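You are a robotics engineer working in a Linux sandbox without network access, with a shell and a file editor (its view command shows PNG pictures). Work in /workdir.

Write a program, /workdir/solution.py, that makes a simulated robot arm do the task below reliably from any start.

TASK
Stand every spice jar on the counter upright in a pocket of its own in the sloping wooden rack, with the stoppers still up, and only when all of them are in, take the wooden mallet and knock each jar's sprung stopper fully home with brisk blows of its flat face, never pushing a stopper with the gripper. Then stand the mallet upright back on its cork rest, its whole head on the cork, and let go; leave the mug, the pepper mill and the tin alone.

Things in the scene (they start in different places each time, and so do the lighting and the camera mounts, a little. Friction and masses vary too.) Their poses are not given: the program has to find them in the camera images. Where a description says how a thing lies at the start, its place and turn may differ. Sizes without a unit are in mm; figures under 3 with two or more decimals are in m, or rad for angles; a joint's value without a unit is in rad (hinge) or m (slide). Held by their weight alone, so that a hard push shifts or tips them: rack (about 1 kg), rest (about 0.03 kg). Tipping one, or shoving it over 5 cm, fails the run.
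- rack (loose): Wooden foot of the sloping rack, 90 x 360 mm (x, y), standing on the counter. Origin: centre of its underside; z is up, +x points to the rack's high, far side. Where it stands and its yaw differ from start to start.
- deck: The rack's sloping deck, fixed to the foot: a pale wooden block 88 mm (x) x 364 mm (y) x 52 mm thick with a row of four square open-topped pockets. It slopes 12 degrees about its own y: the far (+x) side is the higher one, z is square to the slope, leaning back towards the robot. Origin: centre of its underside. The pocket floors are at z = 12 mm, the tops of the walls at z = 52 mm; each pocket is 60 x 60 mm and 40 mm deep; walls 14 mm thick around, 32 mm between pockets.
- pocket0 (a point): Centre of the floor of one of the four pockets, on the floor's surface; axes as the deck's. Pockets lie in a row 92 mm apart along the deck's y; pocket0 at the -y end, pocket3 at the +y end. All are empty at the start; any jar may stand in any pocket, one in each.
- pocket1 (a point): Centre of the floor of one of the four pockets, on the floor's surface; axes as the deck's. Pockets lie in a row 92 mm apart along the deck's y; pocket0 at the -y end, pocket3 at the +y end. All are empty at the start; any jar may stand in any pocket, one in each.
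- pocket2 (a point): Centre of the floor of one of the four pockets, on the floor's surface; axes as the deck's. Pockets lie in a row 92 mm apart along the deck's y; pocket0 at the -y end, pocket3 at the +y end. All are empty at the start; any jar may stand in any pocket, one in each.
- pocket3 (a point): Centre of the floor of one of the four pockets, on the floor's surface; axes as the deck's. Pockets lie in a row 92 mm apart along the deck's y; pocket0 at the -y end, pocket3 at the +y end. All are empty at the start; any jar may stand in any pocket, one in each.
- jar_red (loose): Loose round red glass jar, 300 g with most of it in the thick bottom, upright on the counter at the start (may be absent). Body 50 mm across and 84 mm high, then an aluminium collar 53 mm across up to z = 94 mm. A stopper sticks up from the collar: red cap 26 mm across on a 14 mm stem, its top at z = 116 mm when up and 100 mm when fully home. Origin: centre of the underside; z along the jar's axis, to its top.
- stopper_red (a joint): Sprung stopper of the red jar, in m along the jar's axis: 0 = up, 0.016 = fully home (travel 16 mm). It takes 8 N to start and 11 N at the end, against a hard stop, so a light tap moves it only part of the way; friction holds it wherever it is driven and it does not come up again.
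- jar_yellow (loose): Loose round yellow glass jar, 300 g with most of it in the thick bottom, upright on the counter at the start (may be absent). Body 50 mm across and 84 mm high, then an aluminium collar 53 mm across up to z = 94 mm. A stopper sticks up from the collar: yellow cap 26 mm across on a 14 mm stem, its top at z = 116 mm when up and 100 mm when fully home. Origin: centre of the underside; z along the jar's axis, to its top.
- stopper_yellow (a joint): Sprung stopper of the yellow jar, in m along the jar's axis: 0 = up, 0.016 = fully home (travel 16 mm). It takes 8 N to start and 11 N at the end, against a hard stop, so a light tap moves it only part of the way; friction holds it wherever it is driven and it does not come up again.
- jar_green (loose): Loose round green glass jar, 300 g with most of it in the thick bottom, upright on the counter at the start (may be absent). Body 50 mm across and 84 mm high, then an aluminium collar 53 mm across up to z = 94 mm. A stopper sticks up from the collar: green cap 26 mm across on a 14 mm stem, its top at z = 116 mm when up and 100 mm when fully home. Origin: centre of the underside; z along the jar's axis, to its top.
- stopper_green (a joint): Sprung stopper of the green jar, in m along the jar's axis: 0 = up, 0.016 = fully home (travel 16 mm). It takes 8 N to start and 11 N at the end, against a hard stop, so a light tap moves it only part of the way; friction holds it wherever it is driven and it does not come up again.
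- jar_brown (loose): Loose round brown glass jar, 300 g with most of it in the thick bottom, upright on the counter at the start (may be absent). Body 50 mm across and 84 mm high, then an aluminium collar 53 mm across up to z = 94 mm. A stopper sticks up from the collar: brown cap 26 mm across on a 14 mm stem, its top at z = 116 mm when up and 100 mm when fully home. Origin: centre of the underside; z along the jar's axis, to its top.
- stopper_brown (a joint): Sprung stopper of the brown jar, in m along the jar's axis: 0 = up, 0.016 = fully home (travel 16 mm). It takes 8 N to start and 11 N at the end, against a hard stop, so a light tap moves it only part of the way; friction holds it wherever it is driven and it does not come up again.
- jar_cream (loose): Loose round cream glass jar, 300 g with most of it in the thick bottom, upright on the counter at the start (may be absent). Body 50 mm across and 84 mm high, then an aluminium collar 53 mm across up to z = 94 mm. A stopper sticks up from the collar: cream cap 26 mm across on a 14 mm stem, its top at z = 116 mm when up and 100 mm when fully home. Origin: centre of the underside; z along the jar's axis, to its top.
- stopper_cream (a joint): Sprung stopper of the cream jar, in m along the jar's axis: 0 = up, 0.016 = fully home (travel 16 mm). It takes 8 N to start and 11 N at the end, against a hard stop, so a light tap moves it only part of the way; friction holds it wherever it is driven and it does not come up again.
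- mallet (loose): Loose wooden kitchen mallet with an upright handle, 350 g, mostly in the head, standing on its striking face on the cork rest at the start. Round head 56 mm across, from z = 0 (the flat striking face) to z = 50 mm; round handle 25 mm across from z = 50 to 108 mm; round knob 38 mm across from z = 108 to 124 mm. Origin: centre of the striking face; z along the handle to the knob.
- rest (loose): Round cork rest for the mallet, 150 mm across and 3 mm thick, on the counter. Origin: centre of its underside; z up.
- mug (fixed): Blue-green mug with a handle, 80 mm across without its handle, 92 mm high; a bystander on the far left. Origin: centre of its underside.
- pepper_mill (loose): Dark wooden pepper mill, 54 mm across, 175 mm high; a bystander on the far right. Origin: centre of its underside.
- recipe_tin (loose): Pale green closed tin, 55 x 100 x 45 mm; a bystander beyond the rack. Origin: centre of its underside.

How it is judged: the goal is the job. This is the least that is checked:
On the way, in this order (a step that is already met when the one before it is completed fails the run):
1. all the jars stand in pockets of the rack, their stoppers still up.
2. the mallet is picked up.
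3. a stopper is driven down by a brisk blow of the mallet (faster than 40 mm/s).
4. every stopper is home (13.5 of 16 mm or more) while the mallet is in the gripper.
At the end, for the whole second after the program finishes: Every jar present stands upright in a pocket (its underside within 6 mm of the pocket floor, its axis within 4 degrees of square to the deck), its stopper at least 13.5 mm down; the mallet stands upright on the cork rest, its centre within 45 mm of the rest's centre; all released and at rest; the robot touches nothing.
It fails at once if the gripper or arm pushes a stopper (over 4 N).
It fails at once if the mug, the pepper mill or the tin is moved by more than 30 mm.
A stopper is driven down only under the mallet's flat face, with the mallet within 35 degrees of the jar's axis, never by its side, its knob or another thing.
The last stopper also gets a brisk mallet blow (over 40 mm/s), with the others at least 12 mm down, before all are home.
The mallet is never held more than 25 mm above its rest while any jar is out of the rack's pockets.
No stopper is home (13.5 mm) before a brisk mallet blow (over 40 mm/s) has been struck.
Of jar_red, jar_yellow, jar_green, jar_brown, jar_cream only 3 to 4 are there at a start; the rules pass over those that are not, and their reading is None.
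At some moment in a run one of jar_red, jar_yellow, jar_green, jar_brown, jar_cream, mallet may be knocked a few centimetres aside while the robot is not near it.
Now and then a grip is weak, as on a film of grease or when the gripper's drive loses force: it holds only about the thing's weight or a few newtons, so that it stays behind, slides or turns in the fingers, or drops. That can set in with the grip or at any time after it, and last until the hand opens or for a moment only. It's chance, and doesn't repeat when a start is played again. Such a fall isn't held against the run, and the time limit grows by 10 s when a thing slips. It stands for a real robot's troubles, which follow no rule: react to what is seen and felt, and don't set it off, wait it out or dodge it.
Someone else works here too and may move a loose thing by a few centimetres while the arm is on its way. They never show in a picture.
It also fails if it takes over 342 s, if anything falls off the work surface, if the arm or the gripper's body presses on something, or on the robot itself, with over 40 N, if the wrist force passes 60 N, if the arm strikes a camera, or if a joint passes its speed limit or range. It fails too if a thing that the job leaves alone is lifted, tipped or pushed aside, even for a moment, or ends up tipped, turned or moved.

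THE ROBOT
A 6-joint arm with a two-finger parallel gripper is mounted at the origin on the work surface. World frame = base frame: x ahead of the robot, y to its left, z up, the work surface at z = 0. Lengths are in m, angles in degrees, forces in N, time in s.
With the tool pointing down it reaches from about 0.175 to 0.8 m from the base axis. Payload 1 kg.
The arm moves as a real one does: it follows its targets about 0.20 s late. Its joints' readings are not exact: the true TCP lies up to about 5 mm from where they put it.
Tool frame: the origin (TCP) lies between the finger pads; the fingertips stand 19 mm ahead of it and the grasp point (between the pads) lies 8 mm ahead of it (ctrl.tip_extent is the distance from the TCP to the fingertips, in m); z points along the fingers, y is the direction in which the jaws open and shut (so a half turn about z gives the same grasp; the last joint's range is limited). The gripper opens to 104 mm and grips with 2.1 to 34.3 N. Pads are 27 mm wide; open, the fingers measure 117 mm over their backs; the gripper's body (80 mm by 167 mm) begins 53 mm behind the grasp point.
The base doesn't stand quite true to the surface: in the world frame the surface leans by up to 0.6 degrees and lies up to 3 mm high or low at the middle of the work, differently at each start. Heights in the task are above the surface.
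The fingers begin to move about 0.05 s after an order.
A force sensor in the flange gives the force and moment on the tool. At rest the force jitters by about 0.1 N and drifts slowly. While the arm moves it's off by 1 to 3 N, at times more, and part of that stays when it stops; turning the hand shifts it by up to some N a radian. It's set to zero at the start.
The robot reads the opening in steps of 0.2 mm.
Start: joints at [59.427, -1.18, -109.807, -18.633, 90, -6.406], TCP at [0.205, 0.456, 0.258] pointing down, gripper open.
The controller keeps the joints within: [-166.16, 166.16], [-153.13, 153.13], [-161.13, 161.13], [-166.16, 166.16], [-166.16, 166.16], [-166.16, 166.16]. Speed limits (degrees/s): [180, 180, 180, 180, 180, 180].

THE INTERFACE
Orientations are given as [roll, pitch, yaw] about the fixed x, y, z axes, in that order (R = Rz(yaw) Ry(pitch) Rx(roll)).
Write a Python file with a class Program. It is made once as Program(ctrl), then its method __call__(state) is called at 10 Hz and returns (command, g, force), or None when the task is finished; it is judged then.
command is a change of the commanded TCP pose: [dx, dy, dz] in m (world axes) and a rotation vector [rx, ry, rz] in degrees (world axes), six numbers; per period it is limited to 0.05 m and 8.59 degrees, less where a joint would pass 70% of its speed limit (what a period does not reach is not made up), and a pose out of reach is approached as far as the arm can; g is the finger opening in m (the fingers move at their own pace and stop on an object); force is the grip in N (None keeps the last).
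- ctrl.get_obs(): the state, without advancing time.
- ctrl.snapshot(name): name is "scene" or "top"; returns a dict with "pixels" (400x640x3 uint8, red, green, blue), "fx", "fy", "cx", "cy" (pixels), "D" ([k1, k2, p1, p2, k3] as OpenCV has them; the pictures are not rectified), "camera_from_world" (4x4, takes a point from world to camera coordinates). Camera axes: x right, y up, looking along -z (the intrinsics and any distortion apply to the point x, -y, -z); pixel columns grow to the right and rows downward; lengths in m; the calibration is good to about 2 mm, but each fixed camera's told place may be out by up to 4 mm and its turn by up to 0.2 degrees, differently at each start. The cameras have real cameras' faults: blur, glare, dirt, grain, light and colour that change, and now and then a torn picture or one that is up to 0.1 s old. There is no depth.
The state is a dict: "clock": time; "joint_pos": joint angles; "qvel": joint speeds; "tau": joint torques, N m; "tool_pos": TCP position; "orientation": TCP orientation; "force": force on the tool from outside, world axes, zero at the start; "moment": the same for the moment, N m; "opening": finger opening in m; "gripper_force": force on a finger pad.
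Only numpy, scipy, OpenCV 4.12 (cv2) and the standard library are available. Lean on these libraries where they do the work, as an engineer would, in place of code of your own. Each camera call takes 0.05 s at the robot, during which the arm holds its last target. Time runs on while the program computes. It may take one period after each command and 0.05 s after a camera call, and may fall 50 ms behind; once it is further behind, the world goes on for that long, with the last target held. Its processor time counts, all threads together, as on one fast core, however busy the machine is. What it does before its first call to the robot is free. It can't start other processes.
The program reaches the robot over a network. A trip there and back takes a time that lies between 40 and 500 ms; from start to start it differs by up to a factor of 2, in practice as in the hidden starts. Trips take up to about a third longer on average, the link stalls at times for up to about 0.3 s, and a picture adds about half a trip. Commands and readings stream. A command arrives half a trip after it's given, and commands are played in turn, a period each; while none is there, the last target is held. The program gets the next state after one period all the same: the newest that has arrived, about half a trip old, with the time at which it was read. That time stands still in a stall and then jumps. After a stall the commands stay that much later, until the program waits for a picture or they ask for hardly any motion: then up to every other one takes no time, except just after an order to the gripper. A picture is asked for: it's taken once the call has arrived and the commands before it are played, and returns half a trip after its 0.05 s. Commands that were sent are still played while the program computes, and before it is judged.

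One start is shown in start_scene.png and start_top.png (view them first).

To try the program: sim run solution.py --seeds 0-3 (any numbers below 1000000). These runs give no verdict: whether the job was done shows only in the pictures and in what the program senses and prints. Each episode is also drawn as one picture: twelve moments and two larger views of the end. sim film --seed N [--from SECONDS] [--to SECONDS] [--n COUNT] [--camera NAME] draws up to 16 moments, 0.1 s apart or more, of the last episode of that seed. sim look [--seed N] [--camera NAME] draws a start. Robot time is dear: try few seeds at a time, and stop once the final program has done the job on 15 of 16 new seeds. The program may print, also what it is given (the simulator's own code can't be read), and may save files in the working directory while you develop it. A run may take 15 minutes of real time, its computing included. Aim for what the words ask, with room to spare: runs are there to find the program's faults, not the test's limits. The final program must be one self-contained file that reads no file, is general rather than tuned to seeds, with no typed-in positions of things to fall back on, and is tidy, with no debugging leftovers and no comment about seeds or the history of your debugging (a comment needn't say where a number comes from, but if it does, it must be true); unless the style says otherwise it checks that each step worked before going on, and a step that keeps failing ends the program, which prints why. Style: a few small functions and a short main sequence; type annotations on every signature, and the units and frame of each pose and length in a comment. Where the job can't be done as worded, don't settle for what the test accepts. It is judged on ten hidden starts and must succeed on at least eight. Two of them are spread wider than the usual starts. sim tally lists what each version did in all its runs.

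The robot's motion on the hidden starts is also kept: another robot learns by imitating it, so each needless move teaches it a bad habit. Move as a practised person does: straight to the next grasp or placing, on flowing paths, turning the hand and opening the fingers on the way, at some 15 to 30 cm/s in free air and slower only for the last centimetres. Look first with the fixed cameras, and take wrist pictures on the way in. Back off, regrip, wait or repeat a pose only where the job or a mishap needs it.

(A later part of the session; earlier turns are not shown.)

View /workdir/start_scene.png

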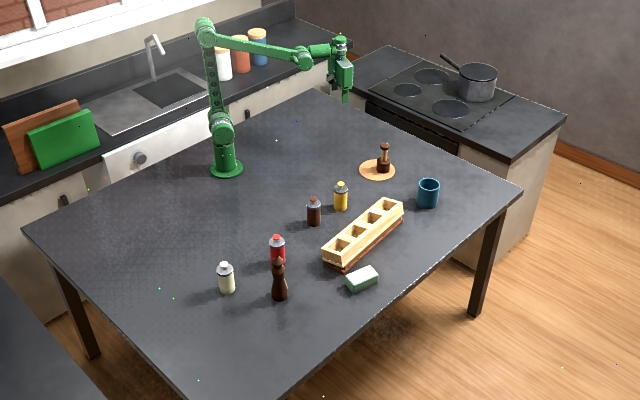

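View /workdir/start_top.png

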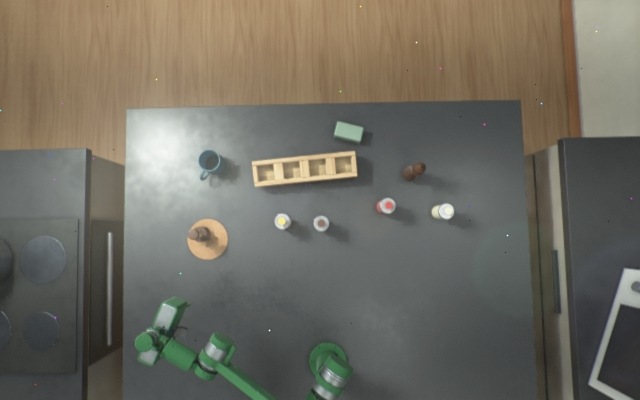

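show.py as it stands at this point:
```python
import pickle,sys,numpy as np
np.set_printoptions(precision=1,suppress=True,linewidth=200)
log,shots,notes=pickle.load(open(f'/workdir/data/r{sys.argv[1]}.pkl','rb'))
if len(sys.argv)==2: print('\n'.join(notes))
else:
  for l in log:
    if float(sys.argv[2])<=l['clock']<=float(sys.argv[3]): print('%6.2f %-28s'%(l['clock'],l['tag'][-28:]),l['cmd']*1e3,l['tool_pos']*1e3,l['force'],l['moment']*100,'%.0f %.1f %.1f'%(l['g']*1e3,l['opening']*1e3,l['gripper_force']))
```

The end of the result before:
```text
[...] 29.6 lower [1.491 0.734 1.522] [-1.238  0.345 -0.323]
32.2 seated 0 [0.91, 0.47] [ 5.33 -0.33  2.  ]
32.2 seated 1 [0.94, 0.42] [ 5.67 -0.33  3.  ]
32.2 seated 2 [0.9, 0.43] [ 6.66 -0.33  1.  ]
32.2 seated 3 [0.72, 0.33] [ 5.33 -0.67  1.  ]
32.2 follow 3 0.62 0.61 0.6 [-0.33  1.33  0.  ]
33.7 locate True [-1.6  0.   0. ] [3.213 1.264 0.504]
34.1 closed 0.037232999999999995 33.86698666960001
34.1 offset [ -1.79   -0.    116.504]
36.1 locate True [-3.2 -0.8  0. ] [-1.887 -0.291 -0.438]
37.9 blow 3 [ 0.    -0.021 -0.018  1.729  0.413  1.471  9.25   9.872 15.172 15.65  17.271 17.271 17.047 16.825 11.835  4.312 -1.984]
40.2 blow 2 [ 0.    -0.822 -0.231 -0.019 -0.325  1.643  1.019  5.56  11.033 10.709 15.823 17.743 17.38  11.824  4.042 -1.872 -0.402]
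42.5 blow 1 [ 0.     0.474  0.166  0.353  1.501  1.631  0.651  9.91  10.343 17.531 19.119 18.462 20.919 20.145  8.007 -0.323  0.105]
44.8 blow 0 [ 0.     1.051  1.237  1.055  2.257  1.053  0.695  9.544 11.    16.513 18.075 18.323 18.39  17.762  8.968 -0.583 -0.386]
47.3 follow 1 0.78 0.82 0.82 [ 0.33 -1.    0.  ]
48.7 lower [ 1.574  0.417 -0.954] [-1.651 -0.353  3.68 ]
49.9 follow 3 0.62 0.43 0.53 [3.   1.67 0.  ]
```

View /workdir/pics/film_25_4.png

```bash
cd /workdir; python3 show.py 4 9.2 17; python3 show.py 4 36 40.3
```

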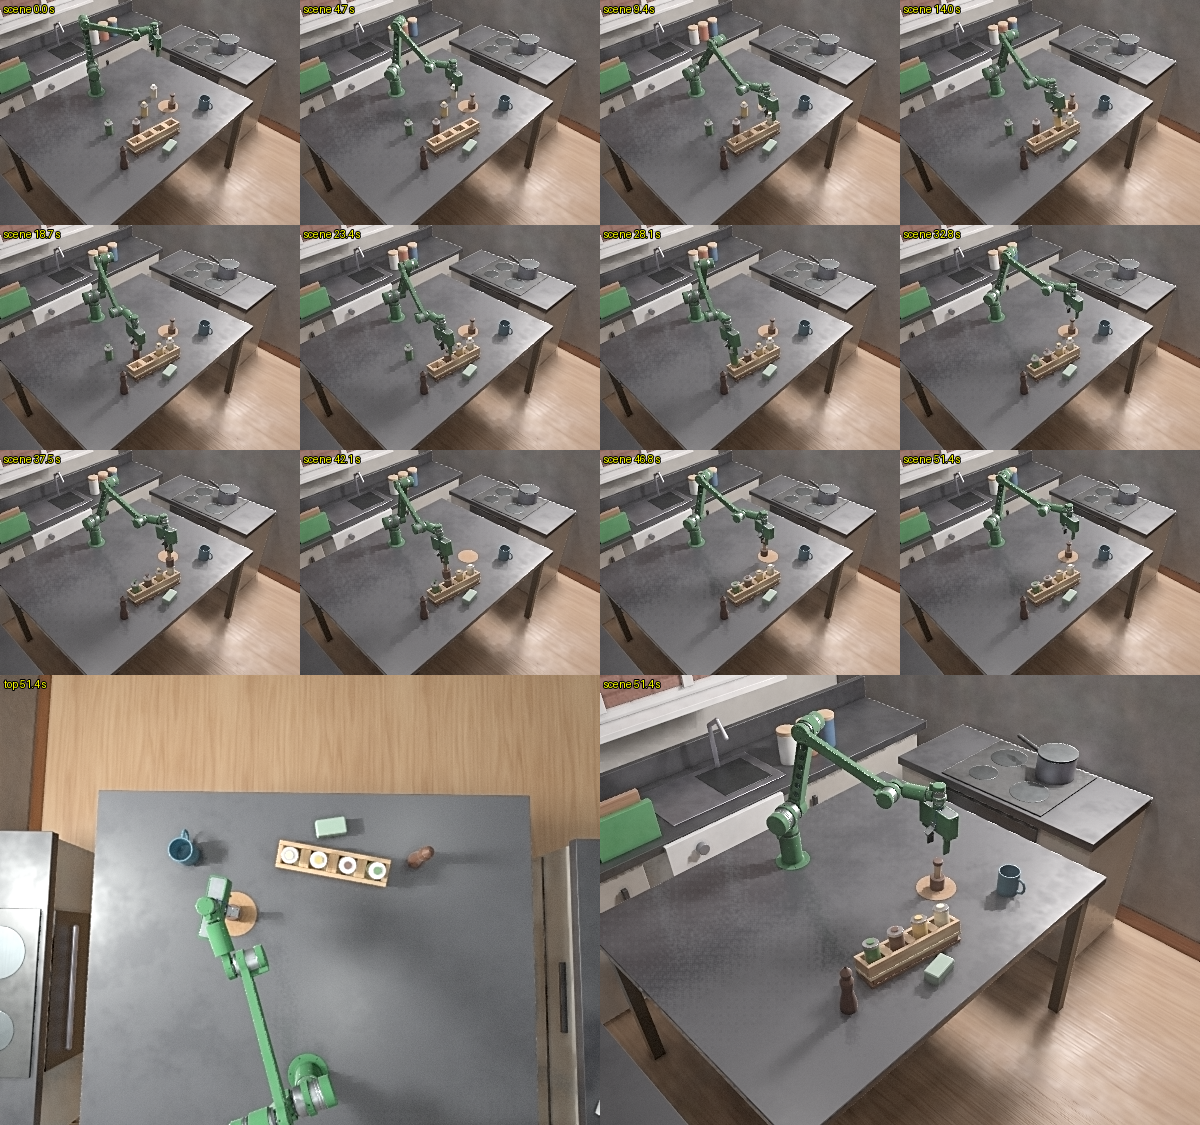

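```text
  9.28 rack_jar/release             [699.2  73.9 124.1] [702.5  74.2 125.4] [-2.4 -0.4  5.7] [-2.1 67.5 -3.1] 82 52.2 34.0
  9.38 k_jar/reach_over/travel/move [698.   74.1 129.6] [701.6  74.2 123.9] [ 0.4 -0.  -0.5] [ 2.4 14.   0.9] 82 61.9 0.0
  9.47 k_jar/reach_over/travel/move [695.1  74.6 143.3] [701.   74.1 123.3] [ 1.4 -0.2  0.7] [0.3 7.8 1.3] 82 79.0 0.0
  9.57 k_jar/reach_over/travel/move [689.1  75.2 163.4] [700.1  73.9 123.5] [ 1.3 -0.8  0.1] [-0.5  6.3 -0.2] 82 81.6 0.0
  9.68 k_jar/reach_over/travel/move [676.8  75.6 182.5] [698.9  73.8 126.9] [ 1.6 -0.  -0.5] [1.7 7.8 2.3] 82 82.0 0.0
  9.78 k_jar/reach_over/travel/move [657.8  75.3 193.3] [696.7  74.2 136.1] [ 1.1 -0.  -0.4] [2.9 8.7 1.4] 82 82.0 0.0
  9.88 k_jar/reach_over/travel/move [632.9  74.4 196.2] [692.5  74.8 151.6] [ 0.3 -1.   0.3] [0.1 6.9 0.3] 82 82.0 0.0
  9.97 k_jar/reach_over/travel/move [605.1  73.3 193.9] [684.1  75.3 169.3] [ 1.6 -0.5  0.5] [2.3 2.9 2. ] 82 82.0 0.0
 10.07 k_jar/reach_over/travel/move [577.6  72.1 189.9] [669.9  75.4 184. ] [ 0.8 -0.2 -0.1] [3.  2.5 2.4] 82 82.0 0.0
 10.18 k_jar/reach_over/travel/move [550.1  71.  184.7] [649.9  75.2 192.4] [1.3 0.  0.4] [2.9 4.  2.5] 82 82.0 0.0
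 10.27 k_jar/reach_over/travel/move [522.8  69.9 178.8] [627.7  75.1 194.8] [ 1.4  0.4 -0.5] [0.3 4.3 1.4] 82 82.0 0.0
 10.37 k_jar/reach_over/travel/move [498.1  68.9 173.5] [601.4  74.6 193.7] [ 1.2 -0.  -0.8] [-0.2  1.7  0.6] 82 82.0 0.0
 10.47 k_jar/reach_over/travel/move [480.1  68.1 169.7] [572.   73.7 189.8] [ 0.7 -0.3 -0.7] [1.4 1.2 2.9] 82 82.0 0.0
 10.57 k_jar/reach_over/travel/move [470.4  67.7 167.6] [544.9  72.6 184.8] [ 1.1 -0.6 -0.8] [0.2 1.4 1.8] 82 82.0 0.0
 10.68 k_jar/reach_over/travel/move [467.5  67.6 167. ] [519.4  71.5 179.6] [0.5 0.4 1. ] [ 2.3 -0.7  1.9] 82 82.0 0.0
 10.78 rack_jar/grasp/move          [467.5  67.6 163.8] [498.   70.9 175. ] [ 1.2 -1.3 -1. ] [-1.2  1.8  1.6] 82 82.0 0.0
 11.05 rack_jar/grasp/move          [467.5  67.6 155.8] [471.1  69.9 168.6] [1.3 0.3 0.6] [-0.8 -4.6  2. ] 82 82.0 0.0
 11.15 rack_jar/grasp/move          [467.5  67.6 143. ] [469.1  69.1 167.6] [ 1.4 -0.1  0.6] [ 1.  -5.2  1.8] 82 82.0 0.0
 11.24 rack_jar/grasp/move          [467.5  67.6 127. ] [468.5  68.6 166. ] [0.4 0.2 0.8] [-0.2 -4.1  1.9] 82 82.0 0.0
 11.35 rack_jar/grasp/move          [467.5  67.6 112. ] [468.5  68.3 160.2] [ 0.4 -0.2  0.4] [-0.1 -2.2  0.6] 82 82.0 0.0
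 11.44 rack_jar/grasp/move          [467.5  67.6 100.7] [468.4  68.2 151. ] [1.  0.7 0.6] [-0.3 -2.7  0.9] 82 82.0 0.0
 11.54 rack_jar/grasp/move          [467.5  67.6  94.2] [468.3  68.1 138. ] [ 1.1  1.1 -0.6] [ 1.  -4.   1.8] 82 82.0 0.0
 11.65 rack_jar/grasp/move          [467.5  67.6  92. ] [468.2  68.  122.6] [ 1.8  0.4 -0.2] [ 0.5 -3.9  1.7] 82 82.0 0.0
 11.75 rack_jar/grasp/settle        [467.5  67.6  92. ] [467.9  68.  110.2] [ 1.5  0.4 -0.2] [-0.6 -1.9  1.3] 82 82.0 0.0
 11.84 rack_jar/grasp/settle        [467.5  67.6  92. ] [467.7  67.8 101.8] [ 1.  -0.6 -0.1] [-1.3 -2.8  1.2] 82 82.0 0.0
 11.95 rack_jar/grasp/settle        [467.5  67.6  92. ] [467.8  67.5  96.1] [0.8 0.  0.5] [ 0.6 -3.4  1.2] 82 82.0 0.0
 12.05 rack_jar/grasp/close_on/wait [467.5  67.6  92. ] [468.   67.1  93.8] [ 1.4 -0.3  0.3] [ 0.6 -4.   2.2] 44 82.0 0.0
 12.15 rack_jar/grasp/close_on/wait [468.   66.8  92.4] [468.1  66.7  92.9] [1.4 0.2 0.1] [ 0.9 -2.5  0.9] 44 82.0 0.0
 12.41 rack_jar/travel/move         [468.   66.8  95.6] [468.   67.3  92.3] [1.6 0.7 0.4] [  1.2 -20.1   1.6] 44 52.2 34.0
 12.51 rack_jar/travel/move         [468.6  66.6 103.4] [468.   67.1  92.3] [1.  0.  1.2] [2.  2.2 2.1] 44 52.2 34.0
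 12.61 rack_jar/travel/move         [474.3  64.2 114.9] [468.   67.3  92.3] [1.7 0.2 0.5] [ -6.2 -21.7   1.7] 44 52.2 34.0
 12.71 rack_jar/travel/move         [487.2  58.9 127.8] [466.4  67.7  92.5] [ 1.4 -0.4 -1.9] [ -2.8 -12.3   1.9] 44 52.2 34.0
 12.81 rack_jar/travel/move         [507.1  50.7 139.1] [465.5  68.5  95.9] [ 1.3 -0.3 -4. ] [3.3 4.2 1.6] 44 52.2 34.0
 12.91 rack_jar/travel/move         [531.1  40.7 149.5] [470.6  69.  106.1] [ 0.1 -0.1 -3. ] [-0.3  2.5  0.1] 44 52.2 34.0
 13.01 rack_jar/travel/move         [555.2  30.8 159.8] [480.6  65.  118.1] [ 1.   0.4 -2.2] [0.1 6.  0.6] 44 52.2 34.0
 13.11 rack_jar/travel/move         [579.2  20.9 170.1] [495.6  59.1 130.4] [ 1.   1.2 -3.9] [8.6 6.2 1.6] 44 52.2 34.0
 13.20 rack_jar/travel/move         [603.3  10.9 180.3] [513.6  51.8 140.8] [ 1.2  1.3 -3.5] [3.  5.9 0.5] 44 52.2 34.0
 13.31 rack_jar/travel/move         [627.4   1.  186.9] [537.6  42.  152.3] [ 0.   1.1 -2.1] [2.3 8.4 1.4] 44 52.2 34.0
 13.40 rack_jar/travel/move         [648.1  -7.5 188.5] [559.   33.2 161.8] [-1.   0.7 -3.8] [ 3.1 14.2 -0.4] 44 52.2 34.0
 13.51 rack_jar/travel/move         [662.2 -13.4 186.3] [584.8  22.6 172.8] [ 0.1 -0.1 -3.2] [ 3.5 13.4  0.5] 44 52.2 34.0
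 13.61 rack_jar/travel/move         [669.2 -16.3 182.9] [608.7  12.8 181.2] [ 1.2  1.  -4.1] [ 4.2 11.9  1.1] 44 52.2 34.0
 13.71 rack_jar/travel/move         [670.7 -16.9 181.5] [630.2   3.1 185.8] [ 0.6  0.3 -3.3] [ 4.  12.3  1.7] 44 52.2 34.0
 13.81 rack_jar/settle              [670.7 -16.9 181.5] [647.6  -6.7 186.7] [ 2.1 -1.7 -3.1] [-2.4  7.4 -1.4] 44 52.2 34.0
 13.90 rack_jar/settle              [670.7 -16.9 181.5] [658.3 -11.9 185.1] [ 1.4  0.3 -3.2] [ 0.2 14.8  0.6] 44 52.2 34.0
 14.01 rack_jar/settle              [670.7 -16.9 181.5] [665.4 -13.9 182.8] [ 1.   0.7 -2.1] [ 4.9 17.8  1.6] 44 52.2 34.0
 14.10 rack_jar/settle              [670.7 -16.9 181.5] [668.1 -14.8 181.8] [ 0.9  0.2 -3.3] [ 2.9 21.9 -0.7] 44 52.2 34.0
 14.21 rack_jar/lower/move          [670.8 -15.4 180.5] [669.5 -15.1 181.5] [ 0.8  0.3 -3.2] [ 6.5 22.6  0.9] 44 52.2 34.0
 14.49 rack_jar/lower/move          [671.7 -15.6 178.2] [670.4 -15.4 181.3] [ 0.5  0.6 -3.4] [ 6.2 23.3  2.3] 44 52.2 34.0
 14.59 rack_jar/lower/move          [673.  -15.8 174.5] [670.5 -15.5 181.2] [ 0.6  0.3 -3.2] [ 7.  21.5 -0.3] 44 52.2 34.0
 14.69 rack_jar/lower/move          [674.3 -16.1 169.7] [670.9 -15.6 180.7] [ 0.6  0.4 -3.2] [ 6.1 22.5  1.8] 44 52.2 34.0
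 14.78 rack_jar/lower/move          [675.3 -16.3 164.8] [671.5 -15.7 179.3] [ 0.6 -0.7 -3. ] [ 4.  22.5 -1.1] 44 52.2 34.0
 14.89 rack_jar/lower/move          [676.4 -16.4 160. ] [672.6 -16.  176.2] [ 0.9 -0.1 -3.8] [ 5.3 23.3 -0.1] 44 52.2 34.0
 14.99 rack_jar/lower/move          [677.4 -16.6 155.1] [673.7 -16.2 172.3] [ 0.2  0.2 -3. ] [ 6.5 24.   1.4] 44 52.2 34.0
 15.09 rack_jar/lower/move          [678.4 -16.8 150.2] [674.8 -16.4 167.7] [ 0.6 -1.3 -3.8] [ 3.5 22.1 -2.1] 44 52.2 34.0
 15.19 rack_jar/lower/move          [679.4 -17.  145.3] [675.9 -16.6 162.9] [ 1.2  0.1 -3.3] [ 5.3 21.3  1.6] 44 52.2 34.0
 15.28 rack_jar/lower/move          [680.5 -17.1 140.4] [676.8 -16.8 158.5] [ 1.  -0.6 -3.2] [ 4.9 22.1  1.3] 44 52.2 34.0
 15.39 rack_jar/lower/move          [681.5 -17.3 135.5] [678.  -16.9 153.3] [ 0.7 -0.4 -2.5] [ 4.7 25.8  0.7] 44 52.2 34.0
 15.49 rack_jar/lower/move          [682.4 -17.5 131.1] [679.  -17.1 148.4] [ 0.9 -0.1 -3.3] [ 3.3 22.4  0.4] 44 52.2 34.0
 15.58 rack_jar/lower/move          [683.1 -17.6 127.6] [680.  -17.3 144. ] [ 0.3  0.  -2.7] [ 5.4 22.5 -0.8] 44 52.2 34.0
 15.69 rack_jar/lower/move          [683.7 -17.7 125. ] [681.  -17.5 138.7] [-0.2 -0.1 -2.4] [ 5.1 22.8  0.2] 44 52.2 34.0
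 15.78 rack_jar/lower/move          [684.1 -17.8 123. ] [681.9 -17.6 134.5] [ 0.3 -0.7 -2.4] [ 2.2 22.8  0.2] 44 52.2 34.0
 15.89 rack_jar/lower/move          [684.5 -17.8 121. ] [682.8 -17.8 130.2] [ 1.  -0.5 -2.9] [ 4.4 21.3  0.7] 44 52.2 34.0
 15.98 rack_jar/lower/move          [684.9 -17.9 119.1] [683.4 -17.9 127.3] [ 0.2 -0.1 -4.2] [ 5.5 25.   0.5] 44 52.2 34.0
 16.09 rack_jar/lower/move          [685.3 -18.  117.1] [684.7 -18.  126.2] [-1.4 -0.3  0.1] [ 3.5 46.8  0.1] 44 52.2 34.0
 16.19 rack_jar/lower               [683.7 -17.7 124.8] [686.1 -18.  126.3] [-4.6  0.2  4.1] [ 6.2 71.1 -2.5] 44 52.2 34.0
 16.29 rack_jar/release             [683.7 -17.7 124.8] [687.1 -17.9 126.4] [-6.5 -0.6  7.5] [  4.2 101.   -3. ] 82 52.2 34.0
 16.39 rack_jar/release             [683.7 -17.7 124.8] [688.2 -17.9 126.6] [-6.5 -0.4 10.4] [  3.  134.   -4.4] 82 52.2 34.0
 16.49 rack_jar/release             [683.7 -17.7 124.8] [688.  -17.8 126.2] [ 1.2 -1.   1.8] [-1.4 -1.1 -0.5] 82 54.2 0.0
 16.59 k_jar/reach_over/travel/move [682.6 -17.5 130.3] [686.2 -17.2 123.8] [ 1.7  0.1 -0.7] [8.5 6.2 3.1] 82 74.9 0.0
 16.69 k_jar/reach_over/travel/move [679.7 -17.  143.9] [685.2 -17.5 123.8] [ 1.2 -0.1  0.3] [3.5 7.2 2.4] 82 81.2 0.0
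 16.79 k_jar/reach_over/travel/move [674.  -17.3 164.1] [684.6 -18.  124.1] [ 1.  -0.5 -0.4] [ 0.4 10.3 -0.1] 82 82.0 0.0
 16.89 k_jar/reach_over/travel/move [663.1 -21.3 183.1] [683.7 -18.5 125.8] [ 0.2 -0.1 -0.9] [ 2.3 11.6  0.4] 82 82.0 0.0
 16.98 k_jar/reach_over/travel/move [647.1 -30.4 193.8] [682.3 -18.6 131.5] [ 0.4 -0.1 -0.3] [ 3.6 10.5  0.5] 82 82.0 0.0
 36.02 knock/settle                 [661.4  78.7 297.1] [660.1  80.  296.2] [ 1.6  0.  -4. ] [ 3.3 23.3  1. ] 29 37.2 33.9
 36.12 knock/move                   [662.4  79.1 291.2] [660.7  79.6 296.4] [ 1.   0.8 -4.2] [ 7.3 25.6  2.1] 29 37.2 33.9
 36.40 knock/move                   [665.7  78.7 277.6] [661.2  79.1 296.7] [ 1.2  0.2 -4.2] [ 6.6 26.5  1.5] 29 37.2 33.9
 36.50 knock/move                   [669.9  78.1 260.1] [661.6  79.  296.4] [ 1.1  0.1 -4.2] [ 7.  28.5  1. ] 29 37.2 33.9
 36.60 knock/move                   [673.6  77.6 244.8] [663.4  78.9 294.6] [ 0.3  0.2 -2.6] [ 4.6 23.2 -0.1] 29 37.2 33.9
 36.70 knock/move                   [675.4  77.4 237.6] [665.7  78.8 285.7] [-0.2 -0.1 -4. ] [ 3.5 27.7 -0.4] 29 37.2 33.9
 36.80 knock/move                   [675.7  77.4 236.4] [668.4  78.9 270.6] [ 0.4  0.5 -2.9] [ 4.9 27.9  1.9] 29 37.2 33.9
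 36.90 knock/move                   [675.7  77.4 236.4] [672.8  79.6 259.9] [-1.9 -0.2  4.6] [-0.9 58.4 -0.9] 29 37.2 33.9
 37.00 knock/move                   [675.7  77.4 236.4] [675.6  79.7 252.2] [-3.2 -0.1  5. ] [ 4.9 73.8 -0.8] 29 37.2 33.9
 37.09 knock/move                   [675.7  77.4 236.4] [677.4  79.7 249. ] [-4.4  0.5 10.1] [11.9 87.5 -1.4] 29 37.2 33.9
 37.20 knock/move                   [675.7  77.4 236.4] [678.6  79.7 248.9] [-5.   0.6 10.5] [ 7.3 90.1 -3.6] 29 37.2 33.9
 37.27 knock/move                   [674.5  77.6 241.9] [678.9  79.7 248.8] [-6.2  0.6 11.9] [ 7.8 97.9 -1.6] 29 37.2 33.9
 37.27 knock/move                   [671.6  78.1 255.6] [678.9  79.7 248.8] [-6.2  0.6 11.9] [ 7.8 97.9 -1.6] 29 37.2 33.9
 37.49 knock/move                   [668.   78.7 273.2] [679.3  79.7 248.8] [-5.8  0.8 11.7] [ 9.5 99.9 -2.6] 29 37.2 33.9
 37.60 knock/move                   [664.7  79.2 288.6] [679.3  79.7 248.8] [-5.9  1.  11.5] [ 9.7 98.6 -3.2] 29 37.2 33.9
 37.70 knock/move                   [663.2  79.5 295.9] [678.7  79.5 248.7] [-1.2  0.9  7.4] [ 1.   2.3 -1.2] 29 37.2 33.8
 37.79 knock/move                   [663.   79.5 297.1] [675.9  78.6 248.7] [ 1.9 -0.3  0.4] [ -0.5 -19.9   2.6] 29 37.2 33.8
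 37.90 knock/travel/move            [662.   74.  297.1] [669.7  78.4 250.8] [ 0.1 -1.1 -6.4] [ 3.2 40.2  0.1] 29 37.2 34.0
 38.00 knock/travel/move            [659.6  60.2 297.1] [667.3  78.  264.9] [ 0.6 -0.2 -4.8] [ 4.8 25.7  0.2] 29 37.2 33.9
 38.10 knock/travel/move            [655.8  38.2 297.1] [665.5  77.7 279. ] [ 1.1 -1.  -2.9] [ 2.3 25.6  1. ] 29 37.2 33.9
 38.20 knock/travel/move            [651.8  14.5 297.1] [664.2  77.7 288.4] [ 1.1 -0.4 -3.3] [ 3.9 24.3  2.1] 29 37.2 33.9
 38.30 knock/travel/move            [649.   -1.7 297.1] [662.9  77.7 292.9] [ 0.3 -0.5 -4. ] [ 4.9 29.  -0.1] 29 37.2 33.9
 38.40 knock/travel/move            [647.7  -9.5 297.1] [662.1  72.  296.6] [ 1.2  1.4 -4. ] [17.9 21.   5.1] 29 37.2 33.9
 38.50 knock/travel/move            [647.4 -11.1 297.1] [659.6  57.3 297.3] [ 0.4  1.8 -3.7] [12.6 25.2  2.1] 29 37.2 33.9
 38.59 knock/move                   [648.5 -11.3 291.6] [656.7  39.1 297.1] [ 1.2  0.6 -3.9] [ 9.3 26.8  1.5] 29 37.2 33.9
 38.70 knock/move                   [651.4 -11.8 277.9] [653.2  16.1 297.2] [ 0.1 -0.4 -4.9] [ 7.3 28.6  0.2] 29 37.2 33.9
 38.80 knock/move                   [655.1 -12.4 260.3] [650.4  -1.1 297.3] [-0.8 -1.9 -4.4] [-19.5  32.2  -6. ] 29 37.2 33.9
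 38.83 knock/move                   [658.3 -13.  244.8] [649.8  -4.  297.3] [ 0.  -0.8 -4.1] [-9.2 30.6 -1.5] 29 37.2 33.9
 38.99 knock/move                   [659.8 -13.3 237.6] [648.5 -10.  296.1] [ 0.7 -0.3 -4.3] [ 2.1 30.7 -1.3] 29 37.2 33.9
 39.09 knock/move                   [660.1 -13.3 236.4] [649.8 -11.4 291.9] [ 1.7  0.2 -2.1] [ 3.  22.2  2.1] 29 37.2 33.9
 39.20 knock/move                   [660.1 -13.3 236.4] [652.3 -11.6 278. ] [ 0.2  0.3 -3. ] [ 4.2 28.9 -0.4] 29 37.2 33.9
 39.30 knock/move                   [660.1 -13.3 236.4] [655.3 -12.1 263.1] [-3.   1.   0.9] [11.1 62.9  0.4] 29 37.2 33.9
 39.40 knock/move                   [660.1 -13.3 236.4] [659.6 -12.  256.5] [-3.2 -0.1  6.5] [ 8. 58.  1.] 29 37.2 33.9
 39.50 knock/move                   [660.1 -13.3 236.4] [661.1 -11.4 249.4] [-3.1 -0.7  6.2] [ 0.3 61.3 -2.9] 29 37.2 33.9
 39.59 knock/move                   [658.9 -13.1 241.9] [662.7 -11.8 249.3] [-5.1  0.1 11. ] [ 5.8 92.1 -4.6] 29 37.2 33.9
 39.69 knock/move                   [656.1 -12.6 255.6] [663.4 -11.7 249.4] [-5.9  0.6 12.8] [  8.6 102.3  -2.4] 29 37.2 33.9
 39.80 knock/move                   [652.4 -12.  273.2] [663.6 -11.7 249.4] [-6.4  0.8 12.3] [  9.6 104.8  -3.4] 29 37.2 33.9
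 39.90 knock/move                   [649.1 -11.4 288.6] [663.1 -11.8 249.4] [-1.7  0.2  7.6] [-7.6  4.8 -2.1] 29 37.2 33.8
 40.00 knock/move                   [647.6 -11.2 295.9] [659.7 -11.8 249.2] [1.5 0.4 0.4] [  4.8 -12.3   2.1] 29 37.2 33.8
 40.10 knock/move                   [647.4 -11.1 297.1] [653.9 -12.3 251.4] [ 0.  -0.5 -6. ] [ 5.2 41.2  1.5] 29 37.2 34.0
 40.19 knock/travel/move            [646.4 -16.6 297.1] [651.5 -12.9 264. ] [ 0.7 -0.2 -4.3] [ 1.7 25.3 -0.4] 29 37.2 33.9
 40.19 knock/travel/move            [644.1 -30.4 297.1] [651.5 -12.9 264. ] [ 0.7 -0.2 -4.3] [ 1.7 25.3 -0.4] 29 37.2 33.9
```

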